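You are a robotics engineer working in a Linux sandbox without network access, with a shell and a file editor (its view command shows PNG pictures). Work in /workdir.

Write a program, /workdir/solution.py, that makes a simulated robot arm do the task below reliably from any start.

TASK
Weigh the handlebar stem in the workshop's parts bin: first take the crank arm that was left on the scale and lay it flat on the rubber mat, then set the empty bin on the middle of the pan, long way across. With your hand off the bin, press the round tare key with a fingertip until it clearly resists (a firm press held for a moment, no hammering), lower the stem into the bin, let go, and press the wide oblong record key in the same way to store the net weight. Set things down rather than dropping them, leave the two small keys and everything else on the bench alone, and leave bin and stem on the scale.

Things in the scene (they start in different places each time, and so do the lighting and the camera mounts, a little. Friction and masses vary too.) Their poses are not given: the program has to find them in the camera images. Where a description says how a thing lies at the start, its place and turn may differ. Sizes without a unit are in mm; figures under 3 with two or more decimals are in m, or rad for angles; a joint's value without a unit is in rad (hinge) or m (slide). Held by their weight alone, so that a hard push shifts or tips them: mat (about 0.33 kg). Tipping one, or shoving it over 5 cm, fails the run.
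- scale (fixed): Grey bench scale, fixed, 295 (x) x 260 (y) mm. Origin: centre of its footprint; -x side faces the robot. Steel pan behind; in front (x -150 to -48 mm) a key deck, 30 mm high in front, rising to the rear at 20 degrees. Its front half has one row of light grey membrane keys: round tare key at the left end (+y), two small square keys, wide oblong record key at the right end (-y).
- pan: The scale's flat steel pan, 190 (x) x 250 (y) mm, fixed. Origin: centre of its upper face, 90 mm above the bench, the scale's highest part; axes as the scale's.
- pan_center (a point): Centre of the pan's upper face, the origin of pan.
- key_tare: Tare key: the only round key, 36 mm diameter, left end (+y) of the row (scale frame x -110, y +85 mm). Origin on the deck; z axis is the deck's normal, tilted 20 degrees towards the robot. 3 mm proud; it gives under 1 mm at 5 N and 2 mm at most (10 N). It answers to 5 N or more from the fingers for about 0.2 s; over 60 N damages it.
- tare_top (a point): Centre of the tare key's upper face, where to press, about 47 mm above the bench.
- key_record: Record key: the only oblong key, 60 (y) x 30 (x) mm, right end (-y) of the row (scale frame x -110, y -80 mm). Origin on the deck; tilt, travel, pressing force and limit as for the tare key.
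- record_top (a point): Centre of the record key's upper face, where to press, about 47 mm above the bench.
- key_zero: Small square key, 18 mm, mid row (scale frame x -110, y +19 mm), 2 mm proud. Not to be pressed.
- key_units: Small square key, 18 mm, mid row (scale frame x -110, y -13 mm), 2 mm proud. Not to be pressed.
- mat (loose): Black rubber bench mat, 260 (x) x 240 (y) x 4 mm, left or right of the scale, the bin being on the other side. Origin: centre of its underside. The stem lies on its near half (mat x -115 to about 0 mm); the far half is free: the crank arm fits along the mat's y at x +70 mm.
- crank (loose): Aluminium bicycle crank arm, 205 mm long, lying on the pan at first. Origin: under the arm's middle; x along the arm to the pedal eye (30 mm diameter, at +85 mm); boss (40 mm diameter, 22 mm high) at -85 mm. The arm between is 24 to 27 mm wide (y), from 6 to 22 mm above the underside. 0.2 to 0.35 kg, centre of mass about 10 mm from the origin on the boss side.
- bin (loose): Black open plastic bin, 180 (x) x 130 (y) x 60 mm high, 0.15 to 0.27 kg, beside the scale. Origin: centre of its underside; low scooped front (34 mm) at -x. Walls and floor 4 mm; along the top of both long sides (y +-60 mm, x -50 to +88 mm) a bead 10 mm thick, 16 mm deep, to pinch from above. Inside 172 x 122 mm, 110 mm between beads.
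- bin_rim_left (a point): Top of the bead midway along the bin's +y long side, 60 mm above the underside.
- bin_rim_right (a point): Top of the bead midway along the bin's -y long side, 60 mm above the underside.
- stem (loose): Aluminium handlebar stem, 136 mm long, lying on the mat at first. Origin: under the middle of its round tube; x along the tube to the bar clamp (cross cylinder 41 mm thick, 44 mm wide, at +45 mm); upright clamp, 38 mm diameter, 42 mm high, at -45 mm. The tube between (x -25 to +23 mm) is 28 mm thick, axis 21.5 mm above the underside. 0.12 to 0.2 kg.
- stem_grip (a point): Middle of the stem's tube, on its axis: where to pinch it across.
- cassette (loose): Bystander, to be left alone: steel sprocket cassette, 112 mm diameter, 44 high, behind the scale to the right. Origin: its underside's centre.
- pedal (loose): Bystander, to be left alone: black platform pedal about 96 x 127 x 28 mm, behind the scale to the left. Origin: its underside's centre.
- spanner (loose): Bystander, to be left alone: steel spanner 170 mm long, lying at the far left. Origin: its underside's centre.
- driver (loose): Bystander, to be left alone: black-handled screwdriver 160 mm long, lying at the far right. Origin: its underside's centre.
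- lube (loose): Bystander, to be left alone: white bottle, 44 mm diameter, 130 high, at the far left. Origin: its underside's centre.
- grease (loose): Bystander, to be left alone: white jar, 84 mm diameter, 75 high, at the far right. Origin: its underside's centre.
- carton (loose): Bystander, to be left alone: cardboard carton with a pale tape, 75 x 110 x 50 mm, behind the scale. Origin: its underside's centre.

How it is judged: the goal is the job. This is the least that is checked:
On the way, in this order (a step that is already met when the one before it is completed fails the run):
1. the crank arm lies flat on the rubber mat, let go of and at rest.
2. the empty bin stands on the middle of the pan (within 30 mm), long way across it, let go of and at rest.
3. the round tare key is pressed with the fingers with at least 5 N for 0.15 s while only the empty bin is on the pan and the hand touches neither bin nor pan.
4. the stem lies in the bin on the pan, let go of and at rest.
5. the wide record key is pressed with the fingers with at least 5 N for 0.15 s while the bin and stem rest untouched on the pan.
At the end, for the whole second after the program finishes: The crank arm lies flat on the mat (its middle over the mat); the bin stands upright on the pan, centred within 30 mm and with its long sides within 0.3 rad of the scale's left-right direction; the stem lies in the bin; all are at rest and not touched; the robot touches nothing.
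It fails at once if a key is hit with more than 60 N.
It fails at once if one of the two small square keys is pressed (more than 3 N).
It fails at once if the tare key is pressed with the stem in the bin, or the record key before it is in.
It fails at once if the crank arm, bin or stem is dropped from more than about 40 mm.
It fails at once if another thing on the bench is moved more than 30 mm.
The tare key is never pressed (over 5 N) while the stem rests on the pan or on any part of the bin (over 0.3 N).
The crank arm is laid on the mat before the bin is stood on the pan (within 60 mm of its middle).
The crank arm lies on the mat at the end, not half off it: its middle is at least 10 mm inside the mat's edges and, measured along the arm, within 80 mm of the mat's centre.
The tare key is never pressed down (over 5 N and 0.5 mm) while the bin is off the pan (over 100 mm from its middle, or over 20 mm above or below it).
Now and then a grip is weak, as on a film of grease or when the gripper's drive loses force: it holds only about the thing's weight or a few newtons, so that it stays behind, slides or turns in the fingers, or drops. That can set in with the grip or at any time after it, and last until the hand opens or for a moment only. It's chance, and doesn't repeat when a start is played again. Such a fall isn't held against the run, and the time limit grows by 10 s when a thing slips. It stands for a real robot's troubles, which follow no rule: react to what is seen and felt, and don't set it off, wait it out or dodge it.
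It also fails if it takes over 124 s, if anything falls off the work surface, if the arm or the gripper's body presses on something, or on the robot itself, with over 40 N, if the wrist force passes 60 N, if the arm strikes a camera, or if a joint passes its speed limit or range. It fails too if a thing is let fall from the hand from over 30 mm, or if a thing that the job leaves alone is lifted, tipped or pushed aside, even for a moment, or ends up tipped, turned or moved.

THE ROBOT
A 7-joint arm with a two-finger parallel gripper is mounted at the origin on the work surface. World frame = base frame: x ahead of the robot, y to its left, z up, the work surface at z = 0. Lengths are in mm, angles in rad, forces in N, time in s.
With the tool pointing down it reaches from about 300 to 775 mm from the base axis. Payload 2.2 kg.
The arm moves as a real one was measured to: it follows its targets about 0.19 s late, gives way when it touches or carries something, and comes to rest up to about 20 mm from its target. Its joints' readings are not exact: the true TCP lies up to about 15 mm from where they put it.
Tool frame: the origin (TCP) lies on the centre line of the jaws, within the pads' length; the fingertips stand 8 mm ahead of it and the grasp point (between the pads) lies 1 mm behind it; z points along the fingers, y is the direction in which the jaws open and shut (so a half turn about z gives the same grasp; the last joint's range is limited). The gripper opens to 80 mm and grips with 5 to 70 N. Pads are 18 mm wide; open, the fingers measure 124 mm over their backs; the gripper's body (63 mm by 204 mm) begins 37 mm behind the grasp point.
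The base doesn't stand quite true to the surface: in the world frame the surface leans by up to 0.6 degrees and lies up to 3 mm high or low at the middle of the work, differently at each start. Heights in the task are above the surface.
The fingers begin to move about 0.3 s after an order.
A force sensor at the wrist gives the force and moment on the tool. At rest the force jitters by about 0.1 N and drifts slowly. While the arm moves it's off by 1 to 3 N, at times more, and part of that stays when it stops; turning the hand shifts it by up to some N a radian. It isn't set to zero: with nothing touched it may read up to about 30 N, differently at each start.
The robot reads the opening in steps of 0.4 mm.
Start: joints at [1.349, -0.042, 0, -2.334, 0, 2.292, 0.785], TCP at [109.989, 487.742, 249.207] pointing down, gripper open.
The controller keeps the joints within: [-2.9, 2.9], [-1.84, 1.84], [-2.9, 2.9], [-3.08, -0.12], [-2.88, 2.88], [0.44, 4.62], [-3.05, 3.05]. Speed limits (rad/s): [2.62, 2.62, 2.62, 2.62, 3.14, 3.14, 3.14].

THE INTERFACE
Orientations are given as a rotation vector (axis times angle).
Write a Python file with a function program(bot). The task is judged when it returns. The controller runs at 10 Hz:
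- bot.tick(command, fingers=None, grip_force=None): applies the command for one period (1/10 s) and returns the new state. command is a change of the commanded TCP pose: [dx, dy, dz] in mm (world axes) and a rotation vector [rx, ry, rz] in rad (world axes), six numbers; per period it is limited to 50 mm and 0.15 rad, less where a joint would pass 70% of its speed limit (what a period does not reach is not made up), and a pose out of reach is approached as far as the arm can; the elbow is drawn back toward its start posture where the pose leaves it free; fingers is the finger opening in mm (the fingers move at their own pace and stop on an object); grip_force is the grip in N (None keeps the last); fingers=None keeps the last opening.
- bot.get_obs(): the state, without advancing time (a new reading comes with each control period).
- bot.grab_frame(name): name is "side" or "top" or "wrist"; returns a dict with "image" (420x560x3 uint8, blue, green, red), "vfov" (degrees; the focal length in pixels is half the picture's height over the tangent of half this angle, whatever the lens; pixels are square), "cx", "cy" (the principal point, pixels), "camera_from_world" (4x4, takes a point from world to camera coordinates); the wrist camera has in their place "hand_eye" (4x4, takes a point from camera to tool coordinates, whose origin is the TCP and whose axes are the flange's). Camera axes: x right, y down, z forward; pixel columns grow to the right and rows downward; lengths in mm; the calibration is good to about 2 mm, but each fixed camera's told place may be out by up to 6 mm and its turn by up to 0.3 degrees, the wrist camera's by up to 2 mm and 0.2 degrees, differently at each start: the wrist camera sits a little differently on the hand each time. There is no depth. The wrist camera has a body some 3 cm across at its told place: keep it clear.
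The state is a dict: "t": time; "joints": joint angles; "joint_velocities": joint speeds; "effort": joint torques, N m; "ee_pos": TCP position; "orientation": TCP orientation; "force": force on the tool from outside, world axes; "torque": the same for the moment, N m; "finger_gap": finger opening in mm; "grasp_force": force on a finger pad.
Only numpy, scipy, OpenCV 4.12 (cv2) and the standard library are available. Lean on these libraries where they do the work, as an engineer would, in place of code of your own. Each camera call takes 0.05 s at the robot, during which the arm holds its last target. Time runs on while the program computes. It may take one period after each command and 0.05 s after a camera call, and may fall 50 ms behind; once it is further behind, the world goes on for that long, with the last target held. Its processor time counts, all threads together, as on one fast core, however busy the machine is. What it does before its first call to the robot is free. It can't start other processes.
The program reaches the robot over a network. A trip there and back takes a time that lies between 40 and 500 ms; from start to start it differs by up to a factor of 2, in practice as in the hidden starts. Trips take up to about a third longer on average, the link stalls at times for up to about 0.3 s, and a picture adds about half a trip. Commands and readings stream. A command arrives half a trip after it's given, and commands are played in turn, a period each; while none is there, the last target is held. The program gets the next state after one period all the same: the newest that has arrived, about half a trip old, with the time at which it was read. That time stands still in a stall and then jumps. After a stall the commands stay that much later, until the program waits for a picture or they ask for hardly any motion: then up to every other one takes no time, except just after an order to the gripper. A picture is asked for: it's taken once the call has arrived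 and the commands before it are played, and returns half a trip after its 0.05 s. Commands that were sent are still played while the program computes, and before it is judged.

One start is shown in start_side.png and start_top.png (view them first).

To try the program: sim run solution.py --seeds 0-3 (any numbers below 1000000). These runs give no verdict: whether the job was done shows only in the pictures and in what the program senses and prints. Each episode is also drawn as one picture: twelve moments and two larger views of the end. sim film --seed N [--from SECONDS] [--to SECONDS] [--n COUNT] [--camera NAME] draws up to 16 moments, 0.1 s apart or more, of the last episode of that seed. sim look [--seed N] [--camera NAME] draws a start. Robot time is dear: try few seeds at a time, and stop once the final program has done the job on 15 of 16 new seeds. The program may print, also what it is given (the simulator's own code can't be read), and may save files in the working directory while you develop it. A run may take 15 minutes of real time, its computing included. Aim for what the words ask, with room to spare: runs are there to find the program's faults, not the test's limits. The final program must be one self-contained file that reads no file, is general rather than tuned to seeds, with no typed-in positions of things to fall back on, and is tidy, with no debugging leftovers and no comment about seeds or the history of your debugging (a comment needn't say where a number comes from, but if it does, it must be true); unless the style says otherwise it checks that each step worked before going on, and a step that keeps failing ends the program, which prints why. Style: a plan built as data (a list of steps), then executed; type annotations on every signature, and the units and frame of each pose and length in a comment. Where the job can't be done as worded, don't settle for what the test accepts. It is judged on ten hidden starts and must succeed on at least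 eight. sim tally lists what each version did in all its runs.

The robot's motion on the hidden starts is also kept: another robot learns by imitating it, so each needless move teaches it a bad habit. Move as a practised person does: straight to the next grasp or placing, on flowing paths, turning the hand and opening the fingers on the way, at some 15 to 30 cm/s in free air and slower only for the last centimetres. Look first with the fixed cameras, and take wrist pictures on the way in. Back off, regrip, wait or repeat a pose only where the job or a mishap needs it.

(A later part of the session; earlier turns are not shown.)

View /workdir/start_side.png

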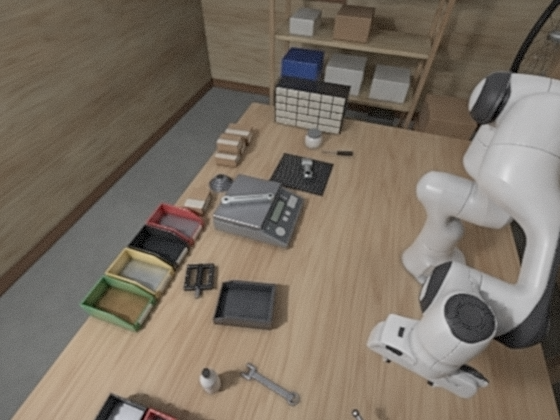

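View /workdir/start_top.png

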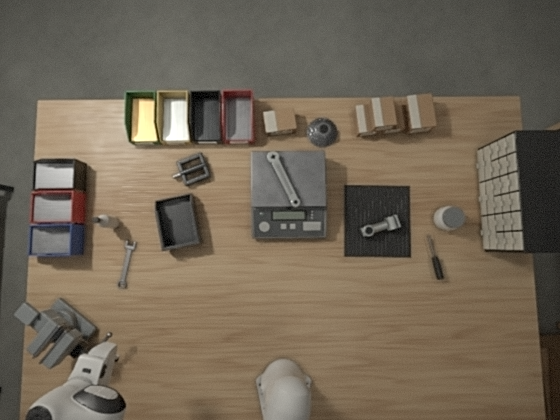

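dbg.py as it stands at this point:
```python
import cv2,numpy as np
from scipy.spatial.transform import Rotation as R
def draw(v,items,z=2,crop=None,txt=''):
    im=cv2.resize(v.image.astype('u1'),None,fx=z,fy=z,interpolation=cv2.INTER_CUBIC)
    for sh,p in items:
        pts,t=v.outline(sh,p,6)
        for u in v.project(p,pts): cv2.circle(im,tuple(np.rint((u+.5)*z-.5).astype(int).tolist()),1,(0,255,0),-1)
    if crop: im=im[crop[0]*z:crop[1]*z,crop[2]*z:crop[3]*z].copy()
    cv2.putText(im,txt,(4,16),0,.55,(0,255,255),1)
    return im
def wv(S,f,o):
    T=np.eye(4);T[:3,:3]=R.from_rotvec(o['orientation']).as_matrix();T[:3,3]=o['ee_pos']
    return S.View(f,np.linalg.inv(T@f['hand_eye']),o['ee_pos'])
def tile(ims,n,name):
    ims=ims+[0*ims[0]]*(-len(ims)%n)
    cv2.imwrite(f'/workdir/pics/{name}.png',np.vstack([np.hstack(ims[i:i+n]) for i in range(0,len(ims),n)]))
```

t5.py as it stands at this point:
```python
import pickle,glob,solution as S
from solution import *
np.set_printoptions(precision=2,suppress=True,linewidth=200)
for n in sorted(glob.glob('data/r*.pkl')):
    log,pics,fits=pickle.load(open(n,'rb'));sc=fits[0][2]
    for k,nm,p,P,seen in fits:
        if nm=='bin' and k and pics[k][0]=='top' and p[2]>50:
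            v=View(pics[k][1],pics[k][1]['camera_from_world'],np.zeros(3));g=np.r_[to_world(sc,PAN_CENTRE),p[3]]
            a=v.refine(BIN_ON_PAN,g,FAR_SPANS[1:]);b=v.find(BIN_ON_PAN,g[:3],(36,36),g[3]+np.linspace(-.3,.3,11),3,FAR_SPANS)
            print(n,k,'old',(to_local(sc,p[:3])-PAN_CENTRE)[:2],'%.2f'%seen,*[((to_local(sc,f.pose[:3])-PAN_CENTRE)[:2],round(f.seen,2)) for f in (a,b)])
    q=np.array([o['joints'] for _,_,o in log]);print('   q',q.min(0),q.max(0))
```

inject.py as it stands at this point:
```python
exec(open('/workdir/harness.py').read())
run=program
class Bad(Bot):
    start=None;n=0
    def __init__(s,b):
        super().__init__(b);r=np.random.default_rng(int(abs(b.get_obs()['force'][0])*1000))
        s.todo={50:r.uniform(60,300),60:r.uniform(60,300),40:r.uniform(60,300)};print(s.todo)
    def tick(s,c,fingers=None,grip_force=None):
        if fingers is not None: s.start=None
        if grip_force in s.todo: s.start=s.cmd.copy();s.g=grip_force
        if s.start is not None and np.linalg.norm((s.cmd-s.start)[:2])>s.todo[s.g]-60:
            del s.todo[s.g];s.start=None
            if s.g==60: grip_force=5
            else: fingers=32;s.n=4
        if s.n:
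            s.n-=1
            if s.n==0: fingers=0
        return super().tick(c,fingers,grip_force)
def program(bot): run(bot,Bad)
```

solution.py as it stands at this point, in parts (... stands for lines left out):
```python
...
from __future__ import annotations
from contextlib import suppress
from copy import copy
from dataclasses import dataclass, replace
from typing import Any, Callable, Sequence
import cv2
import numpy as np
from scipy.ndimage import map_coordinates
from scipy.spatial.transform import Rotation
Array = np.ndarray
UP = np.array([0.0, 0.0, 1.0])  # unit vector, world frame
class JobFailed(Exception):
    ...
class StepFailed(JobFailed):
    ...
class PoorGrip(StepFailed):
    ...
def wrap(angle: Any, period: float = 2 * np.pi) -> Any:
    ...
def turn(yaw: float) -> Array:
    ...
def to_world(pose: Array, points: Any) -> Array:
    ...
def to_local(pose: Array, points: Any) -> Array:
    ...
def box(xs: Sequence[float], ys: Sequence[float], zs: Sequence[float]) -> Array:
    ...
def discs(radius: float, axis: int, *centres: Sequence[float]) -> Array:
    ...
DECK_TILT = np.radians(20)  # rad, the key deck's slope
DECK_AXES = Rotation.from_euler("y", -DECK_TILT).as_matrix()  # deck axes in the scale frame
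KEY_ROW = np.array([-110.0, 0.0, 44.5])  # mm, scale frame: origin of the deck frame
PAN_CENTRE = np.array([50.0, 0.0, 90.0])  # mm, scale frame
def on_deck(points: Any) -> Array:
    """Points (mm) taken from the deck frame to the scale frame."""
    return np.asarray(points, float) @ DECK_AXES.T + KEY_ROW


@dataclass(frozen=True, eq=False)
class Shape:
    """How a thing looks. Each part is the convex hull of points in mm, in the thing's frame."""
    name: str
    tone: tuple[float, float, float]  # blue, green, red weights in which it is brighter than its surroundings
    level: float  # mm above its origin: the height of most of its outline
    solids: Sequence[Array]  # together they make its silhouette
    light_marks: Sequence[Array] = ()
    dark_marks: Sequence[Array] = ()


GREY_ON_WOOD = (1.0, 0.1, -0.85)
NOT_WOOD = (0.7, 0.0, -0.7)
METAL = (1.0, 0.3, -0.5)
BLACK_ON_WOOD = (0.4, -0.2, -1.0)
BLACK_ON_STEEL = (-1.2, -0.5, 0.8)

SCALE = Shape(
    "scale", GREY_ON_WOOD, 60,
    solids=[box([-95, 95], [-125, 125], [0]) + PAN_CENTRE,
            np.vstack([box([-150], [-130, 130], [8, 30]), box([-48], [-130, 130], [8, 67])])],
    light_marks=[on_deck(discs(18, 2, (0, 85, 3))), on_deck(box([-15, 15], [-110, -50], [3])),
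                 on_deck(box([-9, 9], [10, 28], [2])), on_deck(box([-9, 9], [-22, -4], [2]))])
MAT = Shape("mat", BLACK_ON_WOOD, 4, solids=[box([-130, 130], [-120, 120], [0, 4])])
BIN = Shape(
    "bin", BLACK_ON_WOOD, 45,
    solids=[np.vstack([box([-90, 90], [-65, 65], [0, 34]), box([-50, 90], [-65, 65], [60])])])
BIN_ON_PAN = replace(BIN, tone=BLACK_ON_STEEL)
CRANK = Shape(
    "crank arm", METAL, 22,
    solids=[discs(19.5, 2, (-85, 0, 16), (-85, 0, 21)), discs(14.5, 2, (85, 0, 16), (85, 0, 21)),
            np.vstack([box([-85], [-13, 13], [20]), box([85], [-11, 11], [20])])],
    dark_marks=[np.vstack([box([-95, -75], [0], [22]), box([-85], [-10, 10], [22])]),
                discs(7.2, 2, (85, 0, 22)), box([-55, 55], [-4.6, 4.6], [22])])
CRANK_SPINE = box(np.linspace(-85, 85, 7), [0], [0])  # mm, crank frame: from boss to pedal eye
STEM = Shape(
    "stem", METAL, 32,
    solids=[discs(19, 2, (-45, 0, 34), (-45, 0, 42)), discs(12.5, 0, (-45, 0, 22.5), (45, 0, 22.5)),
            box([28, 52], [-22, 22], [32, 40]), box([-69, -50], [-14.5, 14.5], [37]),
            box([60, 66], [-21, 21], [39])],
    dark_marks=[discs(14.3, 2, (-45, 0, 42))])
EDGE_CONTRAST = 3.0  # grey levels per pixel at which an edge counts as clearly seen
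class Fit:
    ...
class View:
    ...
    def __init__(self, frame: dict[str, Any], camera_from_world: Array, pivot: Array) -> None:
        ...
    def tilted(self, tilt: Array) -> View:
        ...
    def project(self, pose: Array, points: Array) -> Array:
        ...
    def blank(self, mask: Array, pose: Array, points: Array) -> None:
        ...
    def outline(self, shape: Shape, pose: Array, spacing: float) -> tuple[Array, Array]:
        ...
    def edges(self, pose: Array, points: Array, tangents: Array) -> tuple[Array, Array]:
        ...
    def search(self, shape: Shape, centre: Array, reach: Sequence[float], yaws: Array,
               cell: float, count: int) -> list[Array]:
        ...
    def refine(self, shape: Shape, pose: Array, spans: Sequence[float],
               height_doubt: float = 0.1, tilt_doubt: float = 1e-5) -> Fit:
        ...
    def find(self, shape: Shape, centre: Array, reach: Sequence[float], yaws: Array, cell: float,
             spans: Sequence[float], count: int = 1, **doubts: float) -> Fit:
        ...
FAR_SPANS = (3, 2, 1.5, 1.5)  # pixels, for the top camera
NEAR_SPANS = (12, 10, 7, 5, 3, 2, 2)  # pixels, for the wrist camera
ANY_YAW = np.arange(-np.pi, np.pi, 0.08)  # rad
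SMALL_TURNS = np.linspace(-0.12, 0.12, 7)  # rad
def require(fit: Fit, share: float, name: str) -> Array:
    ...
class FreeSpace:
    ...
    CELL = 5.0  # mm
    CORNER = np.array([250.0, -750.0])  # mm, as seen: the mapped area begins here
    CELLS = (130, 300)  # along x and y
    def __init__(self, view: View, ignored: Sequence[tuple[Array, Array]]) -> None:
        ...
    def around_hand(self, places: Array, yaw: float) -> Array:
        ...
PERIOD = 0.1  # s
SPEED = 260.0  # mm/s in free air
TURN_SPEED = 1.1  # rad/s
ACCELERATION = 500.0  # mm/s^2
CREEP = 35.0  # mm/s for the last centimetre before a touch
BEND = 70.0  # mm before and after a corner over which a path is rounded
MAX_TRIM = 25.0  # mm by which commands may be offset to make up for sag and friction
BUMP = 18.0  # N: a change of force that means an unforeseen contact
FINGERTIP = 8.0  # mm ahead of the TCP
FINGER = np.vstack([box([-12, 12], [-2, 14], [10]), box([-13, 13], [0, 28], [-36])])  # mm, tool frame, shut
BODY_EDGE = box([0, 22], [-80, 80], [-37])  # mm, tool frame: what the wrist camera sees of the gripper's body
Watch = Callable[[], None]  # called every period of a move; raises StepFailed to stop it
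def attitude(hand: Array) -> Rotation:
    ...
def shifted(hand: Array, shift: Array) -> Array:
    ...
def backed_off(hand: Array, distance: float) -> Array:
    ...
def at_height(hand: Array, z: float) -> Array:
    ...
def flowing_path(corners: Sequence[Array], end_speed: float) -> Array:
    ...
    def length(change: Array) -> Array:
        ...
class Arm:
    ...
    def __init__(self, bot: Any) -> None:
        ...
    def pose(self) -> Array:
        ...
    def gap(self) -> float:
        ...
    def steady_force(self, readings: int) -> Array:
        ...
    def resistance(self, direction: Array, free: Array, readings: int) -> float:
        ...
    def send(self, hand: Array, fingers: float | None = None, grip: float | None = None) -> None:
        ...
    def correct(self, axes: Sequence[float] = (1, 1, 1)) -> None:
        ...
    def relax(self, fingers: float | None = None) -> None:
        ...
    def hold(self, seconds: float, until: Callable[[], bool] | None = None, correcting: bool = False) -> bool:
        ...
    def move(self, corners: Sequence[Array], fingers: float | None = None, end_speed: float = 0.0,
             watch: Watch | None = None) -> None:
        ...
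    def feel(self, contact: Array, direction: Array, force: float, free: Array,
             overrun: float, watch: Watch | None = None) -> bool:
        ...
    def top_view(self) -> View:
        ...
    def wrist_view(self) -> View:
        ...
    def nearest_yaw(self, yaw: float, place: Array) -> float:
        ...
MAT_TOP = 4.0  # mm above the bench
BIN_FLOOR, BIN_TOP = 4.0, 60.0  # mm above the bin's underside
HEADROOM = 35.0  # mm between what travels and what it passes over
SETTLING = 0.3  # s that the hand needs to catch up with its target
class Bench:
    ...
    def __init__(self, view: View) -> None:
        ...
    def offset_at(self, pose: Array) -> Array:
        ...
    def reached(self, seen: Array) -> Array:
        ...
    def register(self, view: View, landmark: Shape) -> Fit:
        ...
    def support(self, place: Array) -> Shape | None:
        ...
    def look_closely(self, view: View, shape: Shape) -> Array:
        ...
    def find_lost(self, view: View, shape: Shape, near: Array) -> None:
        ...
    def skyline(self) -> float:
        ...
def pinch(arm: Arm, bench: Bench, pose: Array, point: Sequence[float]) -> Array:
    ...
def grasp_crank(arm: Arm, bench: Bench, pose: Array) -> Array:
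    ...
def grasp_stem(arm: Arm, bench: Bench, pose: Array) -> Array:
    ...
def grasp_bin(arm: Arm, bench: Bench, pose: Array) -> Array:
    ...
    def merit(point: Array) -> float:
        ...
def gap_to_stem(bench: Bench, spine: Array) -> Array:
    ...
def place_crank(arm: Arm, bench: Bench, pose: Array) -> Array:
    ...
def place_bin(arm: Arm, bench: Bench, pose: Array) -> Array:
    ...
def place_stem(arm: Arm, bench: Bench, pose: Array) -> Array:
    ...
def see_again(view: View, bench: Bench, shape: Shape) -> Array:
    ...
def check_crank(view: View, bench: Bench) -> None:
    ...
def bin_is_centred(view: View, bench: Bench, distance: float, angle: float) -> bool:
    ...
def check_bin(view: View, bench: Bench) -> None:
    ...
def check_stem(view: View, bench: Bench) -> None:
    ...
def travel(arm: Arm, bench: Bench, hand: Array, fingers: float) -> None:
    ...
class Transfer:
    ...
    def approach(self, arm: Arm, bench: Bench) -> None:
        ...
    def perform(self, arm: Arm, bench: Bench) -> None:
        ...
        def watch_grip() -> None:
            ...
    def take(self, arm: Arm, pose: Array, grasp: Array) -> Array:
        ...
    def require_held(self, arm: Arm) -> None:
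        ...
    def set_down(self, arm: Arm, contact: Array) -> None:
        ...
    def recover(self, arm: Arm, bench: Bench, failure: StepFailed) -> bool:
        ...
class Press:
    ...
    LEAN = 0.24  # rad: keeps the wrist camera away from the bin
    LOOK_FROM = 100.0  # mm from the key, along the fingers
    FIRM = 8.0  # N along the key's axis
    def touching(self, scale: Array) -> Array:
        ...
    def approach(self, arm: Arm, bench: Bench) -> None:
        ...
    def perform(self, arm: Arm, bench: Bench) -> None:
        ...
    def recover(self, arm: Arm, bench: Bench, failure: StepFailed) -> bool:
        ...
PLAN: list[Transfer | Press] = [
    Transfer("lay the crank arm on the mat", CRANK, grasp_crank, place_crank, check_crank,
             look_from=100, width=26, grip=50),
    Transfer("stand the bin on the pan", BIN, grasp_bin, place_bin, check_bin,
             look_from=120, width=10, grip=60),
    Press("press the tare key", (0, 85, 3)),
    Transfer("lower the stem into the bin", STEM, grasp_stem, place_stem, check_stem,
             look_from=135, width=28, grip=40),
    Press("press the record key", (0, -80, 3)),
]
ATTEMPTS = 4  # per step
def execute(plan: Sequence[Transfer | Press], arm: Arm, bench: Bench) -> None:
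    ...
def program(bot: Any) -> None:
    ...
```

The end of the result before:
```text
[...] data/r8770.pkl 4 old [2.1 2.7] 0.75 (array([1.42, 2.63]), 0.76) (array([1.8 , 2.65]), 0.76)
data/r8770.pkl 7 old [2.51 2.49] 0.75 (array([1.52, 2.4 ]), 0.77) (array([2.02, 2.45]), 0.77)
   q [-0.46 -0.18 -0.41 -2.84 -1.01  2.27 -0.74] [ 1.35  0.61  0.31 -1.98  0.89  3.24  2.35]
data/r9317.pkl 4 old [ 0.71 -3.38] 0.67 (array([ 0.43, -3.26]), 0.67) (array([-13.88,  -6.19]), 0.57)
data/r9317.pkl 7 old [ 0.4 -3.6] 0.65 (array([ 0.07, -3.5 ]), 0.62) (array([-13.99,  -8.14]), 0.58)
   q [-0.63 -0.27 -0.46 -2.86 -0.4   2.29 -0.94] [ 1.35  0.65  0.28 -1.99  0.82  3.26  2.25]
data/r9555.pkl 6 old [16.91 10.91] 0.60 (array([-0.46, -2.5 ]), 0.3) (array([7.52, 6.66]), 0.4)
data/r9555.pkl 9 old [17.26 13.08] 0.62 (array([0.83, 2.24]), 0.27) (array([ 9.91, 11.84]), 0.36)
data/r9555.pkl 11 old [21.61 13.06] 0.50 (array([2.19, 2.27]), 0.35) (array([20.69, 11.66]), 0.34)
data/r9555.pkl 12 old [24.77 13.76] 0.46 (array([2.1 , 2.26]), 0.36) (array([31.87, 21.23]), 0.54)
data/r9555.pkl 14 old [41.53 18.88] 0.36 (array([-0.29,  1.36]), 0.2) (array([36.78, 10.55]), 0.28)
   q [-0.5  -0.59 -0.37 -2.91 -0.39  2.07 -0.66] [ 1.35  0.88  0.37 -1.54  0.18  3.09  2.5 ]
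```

```bash
cd /workdir; cat > t6.py <<'E'
import pickle,glob,solution as S
from solution import *
from dbg import *
ims=[]
for n,ks in (('r5882',(4,7)),('r9555',(6,11)),('r9317',(4,7))):
    log,pics,fits=pickle.load(open(f'data/{n}.pkl','rb'));sc=fits[0][2]
    for k in ks:
        v=View(pics[k][1],pics[k][1]['camera_from_world'],np.zeros(3));u,w=v.project(sc,PAN_CENTRE[None])[0].astype(int)
        ims.append(cv2.resize(pics[k][1]['image'][w-42:w+42,u-56:u+56],None,fx=5,fy=5,interpolation=cv2.INTER_CUBIC))
    ims.append(pics[ks[0]+1][1]['image'])
tile(ims,3,'a')
E
python3 t6.py
```

View /workdir/pics/a.png

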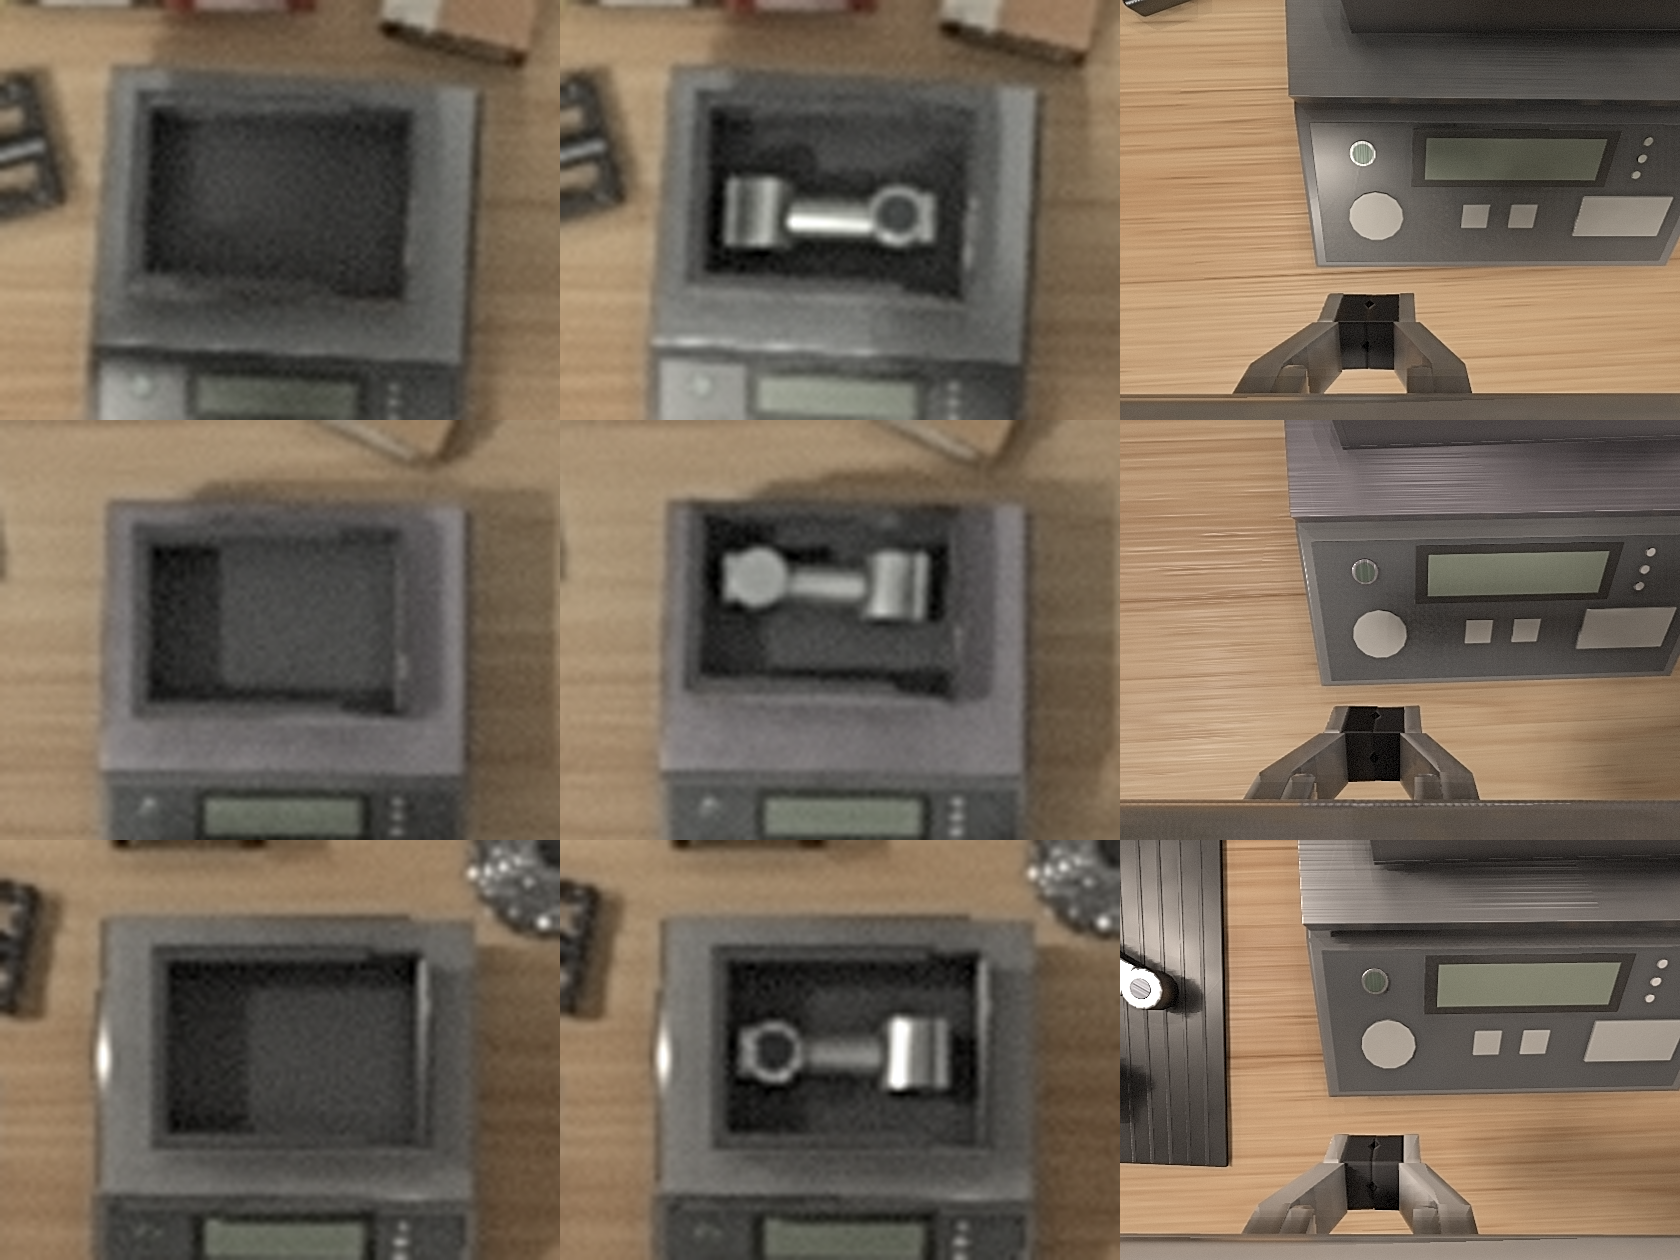

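```bash
cd /workdir; python3 - <<'E'
s=open('solution.py').read()
s=s.replace("BIN_ON_PAN = replace(BIN, tone=BLACK_ON_STEEL)",'''BIN_ON_PAN = replace(  # its rim can be as bright as the pan, so the rim's inner edge counts too
    BIN, tone=BLACK_ON_STEEL,
    light_marks=[np.vstack([box([-50, 81], [-55, 55], [60]), box([-85], [-55, 55], [34])])])''').replace("(-1.2, -0.5, 0.8)","(-1.2, -1.0, 0.6)")
open('solution.py','w').write(s)
E
python3 t5.py | grep -v "  q"; sed -i 's/11),3,FAR_SPANS)/11),3,FAR_SPANS[1:])/' t5.py;  python3 t5.py | grep -E "5882|9555|9317"
```

```text
data/r2488.pkl 4 old [2.68 1.14] 0.71 (array([-0.8 ,  1.62]), 0.67) (array([-1.1,  2.3]), 0.66)
data/r2488.pkl 7 old [-0.47  0.64] 0.84 (array([-0.72,  1.86]), 0.83) (array([-0.84,  2.34]), 0.83)
data/r5882.pkl 4 old [-10.91   4.84] 0.61 (array([-0.01,  2.88]), 0.61) (array([-0.29,  3.11]), 0.62)
data/r5882.pkl 7 old [15.37 -9.15] 0.78 (array([0.26, 2.7 ]), 0.59) (array([-0.75,  2.95]), 0.57)
data/r7649.pkl 7 old [ 2.22 -2.54] 0.74 (array([ 1.36, -1.04]), 0.6) (array([ 4.39, -1.56]), 0.62)
data/r7649.pkl 10 old [ 2.28 -2.69] 0.76 (array([ 1.43, -1.05]), 0.6) (array([ 3.6 , -1.88]), 0.63)
data/r7649.pkl 12 old [ 4.21 -2.05] 0.69 (array([ 2.89, -0.74]), 0.59) (array([ 5.35, -1.26]), 0.6)
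data/r8272.pkl 4 old [ -54.11 -116.61] 0.40 (array([2.34, 1.59]), 0.08) (array([-21.85, -29.36]), 0.18)
data/r8272.pkl 6 old [-1.64  2.48] 0.63 (array([-1.03,  2.56]), 0.52) (array([-0.47,  2.64]), 0.54)
data/r8272.pkl 9 old [-1.74  2.72] 0.67 (array([-0.8 ,  2.78]), 0.64) (array([-0.63,  2.85]), 0.63)
data/r8770.pkl 4 old [2.1 2.7] 0.75 (array([0.28, 2.94]), 0.61) (array([0.45, 4.45]), 0.7)
data/r8770.pkl 7 old [2.51 2.49] 0.75 (array([0.14, 3.01]), 0.64) (array([0.31, 4.46]), 0.7)
data/r9317.pkl 4 old [ 0.71 -3.38] 0.67 (array([-0.07, -1.52]), 0.7) (array([ 0.06, -1.95]), 0.7)
data/r9317.pkl 7 old [ 0.4 -3.6] 0.65 (array([-0.33, -0.98]), 0.71) (array([-0.42,  2.77]), 0.67)
data/r9555.pkl 6 old [16.91 10.91] 0.60 (array([ 0.61, -2.03]), 0.41) (array([2.85, 6.79]), 0.58)
data/r9555.pkl 9 old [17.26 13.08] 0.62 (array([1.93, 2.3 ]), 0.42) (array([ 3.41, 11.14]), 0.51)
data/r9555.pkl 11 old [21.61 13.06] 0.50 (array([3.  , 1.96]), 0.32) (array([17.37, 10.94]), 0.55)
data/r9555.pkl 12 old [24.77 13.76] 0.46 (array([2.79, 2.07]), 0.31) (array([16.89, 11.01]), 0.55)
data/r9555.pkl 14 old [41.53 18.88] 0.36 (array([0.46, 1.45]), 0.27) (array([32.72, 10.95]), 0.43)
data/r5882.pkl 4 old [-10.91   4.84] 0.61 (array([-0.01,  2.88]), 0.61) (array([-0.26,  2.9 ]), 0.6)
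data/r5882.pkl 7 old [15.37 -9.15] 0.78 (array([0.26, 2.7 ]), 0.59) (array([-1.22,  3.18]), 0.57)
data/r9317.pkl 4 old [ 0.71 -3.38] 0.67 (array([-0.07, -1.52]), 0.7) (array([-0.07, -1.52]), 0.7)
data/r9317.pkl 7 old [ 0.4 -3.6] 0.65 (array([-0.33, -0.98]), 0.71) (array([-0.51,  3.82]), 0.68)
data/r9555.pkl 6 old [16.91 10.91] 0.60 (array([ 0.61, -2.03]), 0.41) (array([3.62, 6.95]), 0.57)
data/r9555.pkl 9 old [17.26 13.08] 0.62 (array([1.93, 2.3 ]), 0.42) (array([ 3.83, 11.22]), 0.51)
data/r9555.pkl 11 old [21.61 13.06] 0.50 (array([3.  , 1.96]), 0.32) (array([17.81, 11.04]), 0.54)
data/r9555.pkl 12 old [24.77 13.76] 0.46 (array([2.79, 2.07]), 0.31) (array([17.  , 11.14]), 0.56)
data/r9555.pkl 14 old [41.53 18.88] 0.36 (array([0.46, 1.45]), 0.27) (array([34.33, 10.94]), 0.43)
```

```bash
cd /workdir; sed -i 's/if s.g==60: grip_force=5/if s.g==60: fingers=16;s.n=4/' inject.py; sim run inject.py --seeds 6,8,9 2>&1 | grep -v " top "; sed -n '/the arm$/,$p' solution.py | sed -n '/^class Bench/,$p'
```

```text
seed 6: ran (30.78 s, 0.49 s of it while the program computed)
  peaks (forces smoothed over 0.04 s; joint_speed as a share of its limit): {'wrist_N': 16.92, 'joint_speed': 0.49}
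  printed:
    {50: 107.22988186436268, 60: 201.5393373494365, 40: 214.27915001365753}
    7.1   take err [ 2.45 -0.56 -0.57] gap 25.5 F 50 lag 4.9 [-0.59  0.    0.  ]
    Could not lay the crank arm on the mat: the crank arm slipped out of the fingers.
    14.4 wrist crank arm [640.64 193.22   9.19   2.62] 0.47
    16.6   feel False [2.28 4.1  9.77] 1.6s
    Could not lay the crank arm on the mat: the fingers got no firm hold of the crank arm.
    19.6 wrist crank arm [640.75 185.93   9.18   2.62] 0.44
    21.7   feel False [ 1.62  5.06 10.81] 1.5s
    Could not lay the crank arm on the mat: the fingers got no firm hold of the crank arm.
    25.3 wrist crank arm [637.35 178.98   9.46   2.66] 0.41
    27.5   feel False [ 2.44  6.47 11.35] 1.5s
    Could not lay the crank arm on the mat: the fingers got no firm hold of the crank arm.
    Stopped: that step failed 4 times.
    log r6054 sc56 ma93 bi91 cr82 st64 sc67 cr85 cr53 cr30 cr53 cr47 cr44 cr41
seed 8: ran (44.66 s, 0.81 s of it while the program computed)
  peaks (forces smoothed over 0.04 s; joint_speed as a share of its limit): {'wrist_N': 9.94, 'joint_speed': 0.51}
  printed:
    {50: 134.5591087040172, 60: 167.3065120849788, 40: 117.90494946102245}
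    7.1   take err [ 2.57 -0.17 -1.35] gap 25.5 F 50 lag 5.0 [-0.34  0.    0.  ]
    Could not lay the crank arm on the mat: the crank arm slipped out of the fingers.
    13.4 wrist crank arm [561.47 111.84   6.87   2.67] 0.53
    15.6   feel False [ 0.24  0.2  13.87] 1.6s
    16.6   take err [ 2.63 -0.42  0.23] gap 24.1 F 50 lag 5.3 [-0.47  0.   -0.05]
    19.7   feel True [0.72 0.2  2.7 ] 1.0s
    27.7   take err [ 0.97 -1.69 -2.85] gap 9.2 F 60 lag 5.0 [-0.12  0.    0.  ]
    Could not stand the bin on the pan: the bin slipped out of the fingers.
    34.4 wrist scale [ 556.45 -107.51    7.55   -0.1 ] 0.29
    Could not stand the bin on the pan: the scale is not seen where it should be.
    38.8 wrist scale [ 556.7  -122.78    4.74   -0.13] 0.24
    Could not stand the bin on the pan: the scale is not seen where it should be.
    43.2 wrist scale [ 556.4  -108.15    7.28   -0.1 ] 0.28
    Could not stand the bin on the pan: the scale is not seen where it should be.
    Stopped: that step failed 4 times.
    log r9755 sc64 ma97 bi87 cr89 st68 sc73 cr72 cr58 cr27 cr58 cr53 cr58 bi76 bi61 bi67 bi65 sc29 bi62 bi67 bi65 sc24 bi61 bi69 bi67 sc28
seed 9: ran (56.28 s, 0.86 s of it while the program computed)
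  peaks (forces smoothed over 0.04 s; joint_speed as a share of its limit): {'wrist_N': 17.89, 'joint_speed': 0.36}
  printed:
    {50: 186.2290936791232, 60: 115.00084940786707, 40: 275.4914710485082}
    6.6   take err [ 1.42 -0.41 -0.85] gap 25.5 F 50 lag 4.2 [-0.33  0.    0.  ]
    Could not lay the crank arm on the mat: the crank arm slipped out of the fingers.
    15.9   feel False [-1.82 -4.58 12.57] 1.5s
    16.8   take err [ 0.98 -6.43  7.95] gap 27.3 F 48 lag 4.6 [-0.3   0.    0.35]
    19.0   feel True [-2.1   6.68  4.35] 0.6s
    25.9   take err [2.11 0.72 0.28] gap 9.2 F 60 lag 4.2 [0.32 0.   0.  ]
    Could not stand the bin on the pan: the bin slipped out of the fingers.
    34.3   take err [ 2.79  0.49 -1.63] gap 9.2 F 60 lag 4.5 [-0.5  0.   0. ]
    37.7   feel True [-1.11  1.68 -4.77] 1.4s
    43.1   feel True [ 0.7  -0.14  0.34] 1.1s
    49.2   take err [ 2.2  -1.34 -0.57] gap 27.3 F 40 lag 4.3 [-0.91  0.    0.  ]
    Could not lower the stem into the bin: the stem slipped out of the fingers.
    Stopped: the stem is not seen where it should be.
    log r1144 sc64 ma95 bi78 cr62 st65 sc60 cr84 cr73 cr29 cr73 cr92 cr89 bi71 bi60 bi27 bi43 bi63 bi62 sc63 ma78 st64 st36 st37
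seed 6 drawn, picture: /workdir/pics/film_33_6.png
seed 8 drawn, picture: /workdir/pics/film_33_8.png
seed 9 drawn, picture: /workdir/pics/film_33_9.png
3 run
class Bench:
    """Where the things are."""

    def __init__(self, view: View) -> None:
        middle = np.array([540.0, 0, 0])  # mm: the middle of the arm's reach, about which all of it is searched
        scale = require(view.find(SCALE, middle, (240, 400), np.arange(-0.8, 0.8, 0.06), 6, FAR_SPANS), 0.35, "scale")
        mat = require(view.find(MAT, middle, (240, 600), ANY_YAW[::2] / 2, 6, FAR_SPANS), 0.6, "mat")
        other_side = to_world(scale, [-50, -380 * np.sign(mat[1] - scale[1]), 0])
        self.seen = {  # poses as seen
            SCALE: scale,
            MAT: mat,
            BIN: require(view.find(BIN, other_side, (170, 220), ANY_YAW, 5, FAR_SPANS, 2), 0.45, "bin"),
            CRANK: require(view.find(CRANK, to_world(scale, PAN_CENTRE), (70, 100), ANY_YAW, 3, FAR_SPANS, 2),
                           0.4, "crank arm"),
            STEM: require(view.find(STEM, mat[:3] + MAT_TOP * UP, (130, 130), ANY_YAW, 3, FAR_SPANS, 2), 0.4, "stem"),
        }
        low_deck = box([-160, -80], [-140, 140], [0, 50])  # mm, scale frame
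        self.free_space = FreeSpace(view, [(scale, low_deck)] + [
            (self.seen[shape], 1.1 * np.vstack(shape.solids)) for shape in (MAT, BIN, STEM)])
        self.offset = np.zeros(4)  # as reached minus as seen: mm outward, leftward and up, and rad

    def offset_at(self, pose: Array) -> Array:
        """As reached minus as seen (mm, rad) at a pose. Most of it swings round with the arm."""
        return np.r_[turn(np.arctan2(pose[1], pose[0])) @ self.offset[:3], self.offset[3]]

    def reached(self, seen: Array) -> Array:
        """A pose as seen, turned into the pose as reached."""
        return seen + self.offset_at(seen)

    def register(self, view: View, landmark: Shape) -> Fit:
        """Find the scale or the mat in a wrist picture and learn the offset from it."""
        seen = self.seen[landmark]
        guess = self.reached(seen)
        shape = replace(MAT, tone=NOT_WOOD) if landmark is MAT else landmark
        fit = view.find(shape, guess[:3], (32, 32), guess[3] + SMALL_TURNS / 2, 4, NEAR_SPANS,
                        height_doubt=8, tilt_doubt=0.02)
        change = require(fit, 0.3, landmark.name) - seen
        self.offset = np.r_[change[:3] @ turn(np.arctan2(seen[1], seen[0])), change[3]]
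        return fit

    def support(self, place: Array) -> Shape | None:
        """The scale or the mat if the place (mm, as seen) is on it."""
        for shape, half_size in ((SCALE, (150, 130)), (MAT, (130, 120))):
            if np.all(np.abs(to_local(self.seen[shape], place[:3])[:2]) < half_size):
                return shape
        return None

    def look_closely(self, view: View, shape: Shape) -> Array:
        """A loose thing's pose as reached, from a wrist picture."""
        support = self.support(self.seen[shape])
        if support:
            view = self.register(view, support).view
        guess = self.reached(self.seen[shape])
        yaws = guess[3] + np.r_[SMALL_TURNS, SMALL_TURNS + np.pi]
        if shape is BIN and not support:
            fit = view.find(replace(BIN, tone=NOT_WOOD), guess[:3], (32, 32), yaws, 3, NEAR_SPANS, 2,
                            height_doubt=5, tilt_doubt=0.02)
        else:
            fit = view.find(BIN_ON_PAN if shape is BIN else shape, guess[:3], (30, 30), yaws, 2, NEAR_SPANS[2:], 2,
                            height_doubt=0.3 if support else 1.0)
        return require(fit, 0.3, shape.name)

    def find_lost(self, view: View, shape: Shape, near: Array) -> None:
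        """Find a thing in a top picture, on the bench or the pan round about `near` (mm, as seen)."""
        pan = to_world(self.seen[SCALE], PAN_CENTRE)
        on_bench = view.find(shape, np.r_[near[:2], 2], (220, 260), ANY_YAW, 4, FAR_SPANS, 3)
        on_pan = view.find(BIN_ON_PAN if shape is BIN else shape, pan, (100, 130), ANY_YAW, 4, FAR_SPANS, 3)
        fit = on_pan if self.support(on_bench.pose) is SCALE or on_pan.seen > on_bench.seen else on_bench
        self.seen[shape] = require(fit, 0.4, shape.name)

    def skyline(self) -> float:
        """Height (mm, as reached) of the top of the scale, or of the bin if it stands there."""
        return max(PAN_CENTRE[2], self.seen[BIN][2] + BIN_TOP) + self.offset[2]


# ---------------------------------------------------------------- grasps, places and checks
# A grasp rule gives the hand pose that grasps a thing lying at `pose` (as reached). A place
# rule gives the pose (as seen) to which the thing, now held at `pose`, is to go. A check
# looks at a top picture and raises StepFailed unless the thing lies as it should.

def pinch(arm: Arm, bench: Bench, pose: Array, point: Sequence[float]) -> Array:
    """The hand across a thing at a point (mm, its frame), rolled away from anything bulky beside it."""
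    tcp = to_world(pose, point)
    yaw = arm.nearest_yaw(pose[3], tcp)
    place = tcp - bench.offset_at(pose)[:3]  # mm, as seen
    if bench.support(place) is SCALE:
        return np.r_[tcp, yaw, 0, 0]
    right, room, left = bench.free_space.around_hand(place + box([0], [-40, 0, 40], [0]) @ turn(yaw).T, yaw)
    roll = np.interp(4 - room, [0, 9, 19], [0, 0.2, 0.35])  # mm of room gained, and rad
    return np.r_[tcp, yaw, 0, roll * np.sign(right - left)]


def grasp_crank(arm: Arm, bench: Bench, pose: Array) -> Array:
    """Across the arm at its centre of mass, or further along if the hand has more room there."""
    return min((pinch(arm, bench, pose, [x, 0, 13.5]) for x in (-10, 20, -40, 50)), key=lambda hand: abs(hand[5]))


def grasp_stem(arm: Arm, bench: Bench, pose: Array) -> Array:
    """Across the tube, a little high so that the gripper's body will stay above the bin's rim."""
    return pinch(arm, bench, pose, [0, 0, 23.5])


def grasp_bin(arm: Arm, bench: Bench, pose: Array) -> Array:
    """By the middle of the nearer bead, unless only the other has room for the hand."""
    def merit(point: Array) -> float:
        room = bench.free_space.around_hand(point[None] - bench.offset_at(pose)[:3], pose[3])[0]  # mm
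        return min(room, 20) - 0.05 * np.linalg.norm(point[:2] - arm.target[:2])

    tcp = max(to_world(pose, box([3], [-60, 60], [50])), key=merit)
    return np.r_[tcp, arm.nearest_yaw(pose[3], tcp), 0, 0]


def gap_to_stem(bench: Bench, spine: Array) -> Array:
    """The gap (mm) between the stem and a crank arm whose spine is at these points (mm, as seen)."""
    x, y, _ = np.moveaxis(to_local(bench.seen[STEM], spine), -1, 0)
    return np.hypot(np.maximum(np.abs(x) - 50, 0), y).min(-1) - 45


def place_crank(arm: Arm, bench: Bench, pose: Array) -> Array:
    """Wholly on the mat, clear of the stem and with room for the hand, by the least turn and travel."""
    mat = bench.seen[MAT]
    grid = np.arange(-102, 103, 6)  # mm, mat frame
    places = to_world(mat, box(grid, grid, [MAT_TOP]))
    options = []
    for yaw in mat[3] + np.linspace(0, np.pi, 20, endpoint=False):
        swing = arm.nearest_yaw(yaw, mat) - arm.target[3]  # rad
        spine = places[:, None] + CRANK_SPINE @ turn(yaw).T
        inside = (np.array([130, 120]) - np.abs(to_local(mat, spine[:, ::6])[..., :2])).min((1, 2)) - 20  # mm
        room = bench.free_space.around_hand(places, yaw)  # mm
        cost = (2 * np.maximum(15 - inside, 0) ** 2 + np.maximum(40 - gap_to_stem(bench, spine), 0) ** 2
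                + 2 * np.maximum(30 - room, 0) ** 2 - np.minimum(inside, 25)
                + 20 * abs(swing) + 0.05 * np.linalg.norm(places - pose[:3], axis=1))
        options.append((cost.min(), np.r_[places[cost.argmin()], pose[3] + swing]))
    return min(options, key=lambda option: option[0])[1]


def place_bin(arm: Arm, bench: Bench, pose: Array) -> Array:
    """Across the middle of the pan, by the shorter turn; the held side to the robot if it is all one."""
    scale = bench.seen[SCALE]
    centre = to_world(scale, PAN_CENTRE)
    held_side = np.sign(to_local(arm.pose, pose[:3])[1])
    hand_yaw = min(scale[3] + np.array([-0.5, 0.5]) * np.pi,
                   key=lambda a: abs(a - arm.target[3]) + 0.5 * held_side * np.sign(a))
    return np.r_[centre, hand_yaw + np.pi * round((pose[3] - arm.target[3]) / np.pi)]


def place_stem(arm: Arm, bench: Bench, pose: Array) -> Array:
    """Along the middle of the bin's floor."""
    bin_pose = bench.seen[BIN]
    hand_yaw = arm.nearest_yaw(bin_pose[3], bin_pose)
    return np.r_[bin_pose[:3] + BIN_FLOOR * UP, hand_yaw + np.pi * round((pose[3] - arm.target[3]) / np.pi)]


def see_again(view: View, bench: Bench, shape: Shape) -> Array:
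    """Find a thing in a top picture where it was put, or else close by, and note its pose (as seen)."""
    guess, look = bench.seen[shape], BIN_ON_PAN if shape is BIN else shape
    in_place = view.refine(look, guess, FAR_SPANS[1:])
    close_by = view.find(look, guess[:3], (36, 36), guess[3] + np.linspace(-0.3, 0.3, 11), 3, FAR_SPANS)
    bench.seen[shape] = require(close_by if close_by.seen > 1.2 * in_place.seen else in_place, 0.3, shape.name)
    return bench.seen[shape]


def check_crank(view: View, bench: Bench) -> None:
    """The crank arm is on the mat from boss to pedal eye, and not on or against the stem."""
    spine = to_world(see_again(view, bench, CRANK), CRANK_SPINE)
    if any(bench.support(point) is not MAT for point in spine):
        raise StepFailed("the crank arm is partly off the mat")
    if gap_to_stem(bench, spine) < 8:
        raise StepFailed("the crank arm lies against the stem")


def bin_is_centred(view: View, bench: Bench, distance: float, angle: float) -> bool:
    """Whether the bin stands across the middle of the pan, within a distance (mm) and an angle (rad)."""
    pose, scale = see_again(view, bench, BIN), bench.seen[SCALE]
    return bool(np.linalg.norm((to_local(scale, pose[:3]) - PAN_CENTRE)[:2]) < distance
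                and abs(wrap(pose[3] - scale[3] - np.pi / 2, np.pi)) < angle)


def check_bin(view: View, bench: Bench) -> None:
    """The bin stands across the middle of the pan, with room to spare."""
    if not bin_is_centred(view, bench, 16, 0.15):
        raise StepFailed("the bin is not square on the middle of the pan")


def check_stem(view: View, bench: Bench) -> None:
    """The stem lies inside the bin, which is still in its place."""
    if not bin_is_centred(view, bench, 30, 0.3):
        raise JobFailed("the bin has been knocked off the middle of the pan since it was tared")
    clamps = to_world(see_again(view, bench, STEM), box([-45, 45], [0], [0]))
    if np.any(np.abs(to_local(bench.seen[BIN], clamps)[:, :2]) > (72, 47)):
        raise StepFailed("the stem is not inside the bin")


# ---------------------------------------------------------------- the steps

def travel(arm: Arm, bench: Bench, hand: Array, fingers: float) -> None:
    """Take the empty hand up and over to a hand pose, setting its opening (mm) on the way."""
    height = bench.skyline() + FINGERTIP + HEADROOM  # mm, as reached
    far = np.linalg.norm(hand[:2] - arm.target[:2]) > 30
    corners = [at_height(arm.target, max(height, hand[2]))] if far and arm.target[2] < height else []
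    arm.move([*corners, hand], fingers)


@dataclass(frozen=True)
class Transfer:
    """Pick a thing up and set it down elsewhere."""
    title: str
    thing: Shape
    grasp: Callable[[Arm, Bench, Array], Array]
    place: Callable[[Arm, Bench, Array], Array]
    check: Callable[[View, Bench], None]
    look_from: float  # mm above the grasp, where the wrist picture is taken
    width: float  # mm between the pads when it is held
    grip: float  # N

    def approach(self, arm: Arm, bench: Bench) -> None:
        """Bring the open hand over the thing."""
        grasp = self.grasp(arm, bench, bench.reached(bench.seen[self.thing]))
        travel(arm, bench, backed_off(grasp, self.look_from), self.width + 30)

    def perform(self, arm: Arm, bench: Bench) -> None:
        """Look, grasp, carry, set down and let go."""
        pose = bench.look_closely(arm.wrist_view(), self.thing)  # as reached
        grasp = self.grasp(arm, bench, pose)
        held_at = self.take(arm, pose, grasp)
        goal = self.place(arm, bench, pose)  # as seen
        rest = bench.reached(goal)
        hand = np.r_[to_world(rest, held_at), grasp[3] + wrap(rest[3] - pose[3]), 0, 0]
        height = bench.skyline() + HEADROOM + held_at[2]  # mm, as reached

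        def watch_grip() -> None:
            if arm.state["grasp_force"] < self.grip / 2 and np.linalg.norm(arm.target[:2] - grasp[:2]) < 15:
                raise PoorGrip(f"the grip on the {self.thing.name} gave way")
            self.require_held(arm)

        arm.move([at_height(grasp, height), at_height(hand, height), shifted(hand, 13 * UP)],
                 end_speed=CREEP, watch=watch_grip)
        self.set_down(arm, hand[:3])
        bench.seen[self.thing] = goal

    def take(self, arm: Arm, pose: Array, grasp: Array) -> Array:
        """Close the fingers at a hand pose; gives the TCP (mm) in the frame of the thing at `pose`."""
        lined_up = backed_off(grasp, 0.5 * self.look_from)
        if grasp[5]:  # rolled, so close to something: go in by feel
            arm.move([lined_up], end_speed=CREEP)
            arm.feel(grasp[:3], attitude(grasp).apply(UP), 6.0, arm.idle_force, -14)
        else:
            arm.move([lined_up, grasp])
        if not arm.hold(2.0, lambda: np.linalg.norm(arm.pose[:3] - grasp[:3]) < 15, correcting=True):
            raise StepFailed(f"the hand did not get down to the {self.thing.name}")
        arm.send(grasp, 0, self.grip)
        arm.hold(1.5, lambda: arm.gap < self.width + 27, correcting=True)
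        if not arm.hold(1.0, lambda: arm.state["grasp_force"] > self.grip / 2) or arm.gap < self.width / 4:
            raise PoorGrip(f"the fingers got no firm hold of the {self.thing.name}")
        x, _, z = to_local(pose, arm.pose[:3])
        return np.array([x, to_local(pose, grasp[:3])[1], z])  # the jaws have centred it

    def require_held(self, arm: Arm) -> None:
        """Stop if the fingers have shut on nothing."""
        if arm.gap < self.width / 4:
            raise StepFailed(f"the {self.thing.name} slipped out of the fingers")

    def set_down(self, arm: Arm, contact: Array) -> None:
        """Lower the thing until it rests, with the TCP about at `contact` (mm, as reached), and let go.

        A weak grip slides instead of passing on the resistance, so the descent also ends a little
        below the expected height.
        """
        free = arm.steady_force(4)  # N, world frame
        arm.feel(contact, -UP, 4.0, free, 5, lambda: self.require_held(arm))
        if arm.pose[2] > contact[2] + 8:  # it hangs askew: a light grip lets it lie down flat
            arm.send(arm.target, grip=8)
            arm.feel(contact, -UP, 9.0, free, -4)
        opening = max(arm.gap, self.width) + 16  # mm
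        arm.relax(opening)
        if not arm.hold(2.0, lambda: arm.gap > opening - 13 and arm.state["grasp_force"] < 1):
            raise StepFailed("the fingers did not come free")

    def recover(self, arm: Arm, bench: Bench, failure: StepFailed) -> bool:
        """Free the hand and find out where the thing is; says whether it lies as the step wants."""
        place = arm.pose - bench.offset_at(arm.pose)  # as seen
        if self.width / 4 < arm.gap < self.width + 20 and arm.state["grasp_force"] > 0.5:
            old_grasp = self.grasp(arm, bench, bench.reached(bench.seen[self.thing]))
            floor = old_grasp[2] if isinstance(failure, PoorGrip) else bench.offset[2]  # mm, as reached
            with suppress(StepFailed):  # it may yet slip out on the way down
                self.set_down(arm, np.r_[arm.target[:2], floor])
        if isinstance(failure, PoorGrip):
            return False  # it is still where the wrist camera will look
        height = max(arm.target[2], bench.skyline() + 100)  # mm, as reached
        aside = turn(np.arctan2(place[1], place[0])) @ [330, 0, height]  # mm: drawn in, out of the top camera's way
        travel(arm, bench, np.r_[aside, arm.target[3], 0, 0], self.width + 30)
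        view = arm.top_view()
        bench.find_lost(view, self.thing, place)
        with suppress(StepFailed):
            self.check(view, bench)
            return True
        return False


@dataclass(frozen=True)
class Press:
    """Press a key with the tips of the closed fingers."""
    title: str
    key_top: tuple[float, float, float]  # mm, deck frame
    check: None = None  # a press is checked by feel while it is made

    LEAN = 0.24  # rad: keeps the wrist camera away from the bin
    LOOK_FROM = 100.0  # mm from the key, along the fingers
    FIRM = 8.0  # N along the key's axis

    def touching(self, scale: Array) -> Array:
        """The hand pose that just touches the key, for the scale's pose as reached."""
        return backed_off(np.r_[to_world(scale, on_deck(self.key_top)), scale[3], self.LEAN, 0], FINGERTIP)

    def approach(self, arm: Arm, bench: Bench) -> None:
        """Bring the closed hand in front of the key."""
        travel(arm, bench, backed_off(self.touching(bench.reached(bench.seen[SCALE])), self.LOOK_FROM), 0)

    def perform(self, arm: Arm, bench: Bench) -> None:
        """Look, press until the key resists firmly, and hold for a moment."""
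        scale = bench.register(arm.wrist_view(), SCALE).pose  # as reached
        deck_axes = turn(scale[3]) @ DECK_AXES  # world frame
        hand = self.touching(scale)
        arm.move([backed_off(hand, 10)], end_speed=CREEP)
        arm.feel(hand[:3], attitude(hand).apply(UP), self.FIRM, arm.idle_force, 12)
        held = arm.hold(1.2, lambda: arm.resistance(-deck_axes[:, 2], arm.idle_force, 4) > self.FIRM)
        miss = (arm.pose[:3] - hand[:3]) @ deck_axes  # mm, deck frame
        arm.relax()
        if not held:
            raise StepFailed("the key did not resist")
        if np.any(np.abs(miss) > (13, 13, 9)):
            raise StepFailed("the fingers were not on the key")

    def recover(self, arm: Arm, bench: Bench, failure: StepFailed) -> bool:
        """Nothing to undo, as the next approach lifts the hand off the deck; the key is yet to be pressed."""
        return False


PLAN: list[Transfer | Press] = [
    Transfer("lay the crank arm on the mat", CRANK, grasp_crank, place_crank, check_crank,
             look_from=100, width=26, grip=50),
    Transfer("stand the bin on the pan", BIN, grasp_bin, place_bin, check_bin,
             look_from=120, width=10, grip=60),
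    Press("press the tare key", (0, 85, 3)),
    Transfer("lower the stem into the bin", STEM, grasp_stem, place_stem, check_stem,
             look_from=135, width=28, grip=40),
    Press("press the record key", (0, -80, 3)),
]
ATTEMPTS = 4  # per step


def execute(plan: Sequence[Transfer | Press], arm: Arm, bench: Bench) -> None:
    """Do the steps in turn, repeating one that fails.

    A set-down is checked with the top camera from the start of the next step, where the arm
    no longer hides it, and before that step touches anything.
    """
    failures = [0] * len(plan)
    index, check = 0, None
    while index < len(plan):
        try:
            plan[index].approach(arm, bench)
            if check:
                check(arm.top_view(), bench)
                check = None
            else:
                arm.hold(SETTLING)
            plan[index].perform(arm, bench)
            index, check = index + 1, plan[index].check
        except StepFailed as failure:
            if check:
                index, check = index - 1, None
            failures[index] += 1
            print(f"Could not {plan[index].title}: {failure}.")
            if failures[index] == ATTEMPTS:
                raise JobFailed(f"that step failed {ATTEMPTS} times") from failure
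            if plan[index].recover(arm, bench, failure):
                index += 1


def program(bot: Any) -> None:
    """Look at the bench, carry out the plan and lift the hand clear."""
    cv2.setNumThreads(1)
    arm = Arm(bot)
    try:
        execute(PLAN, arm, Bench(arm.top_view()))
        arm.move([backed_off(arm.target, 60)])
        arm.hold(SETTLING)
        print("The stem is weighed.")
    except JobFailed as failure:
        print(f"Stopped: {failure}.")
```

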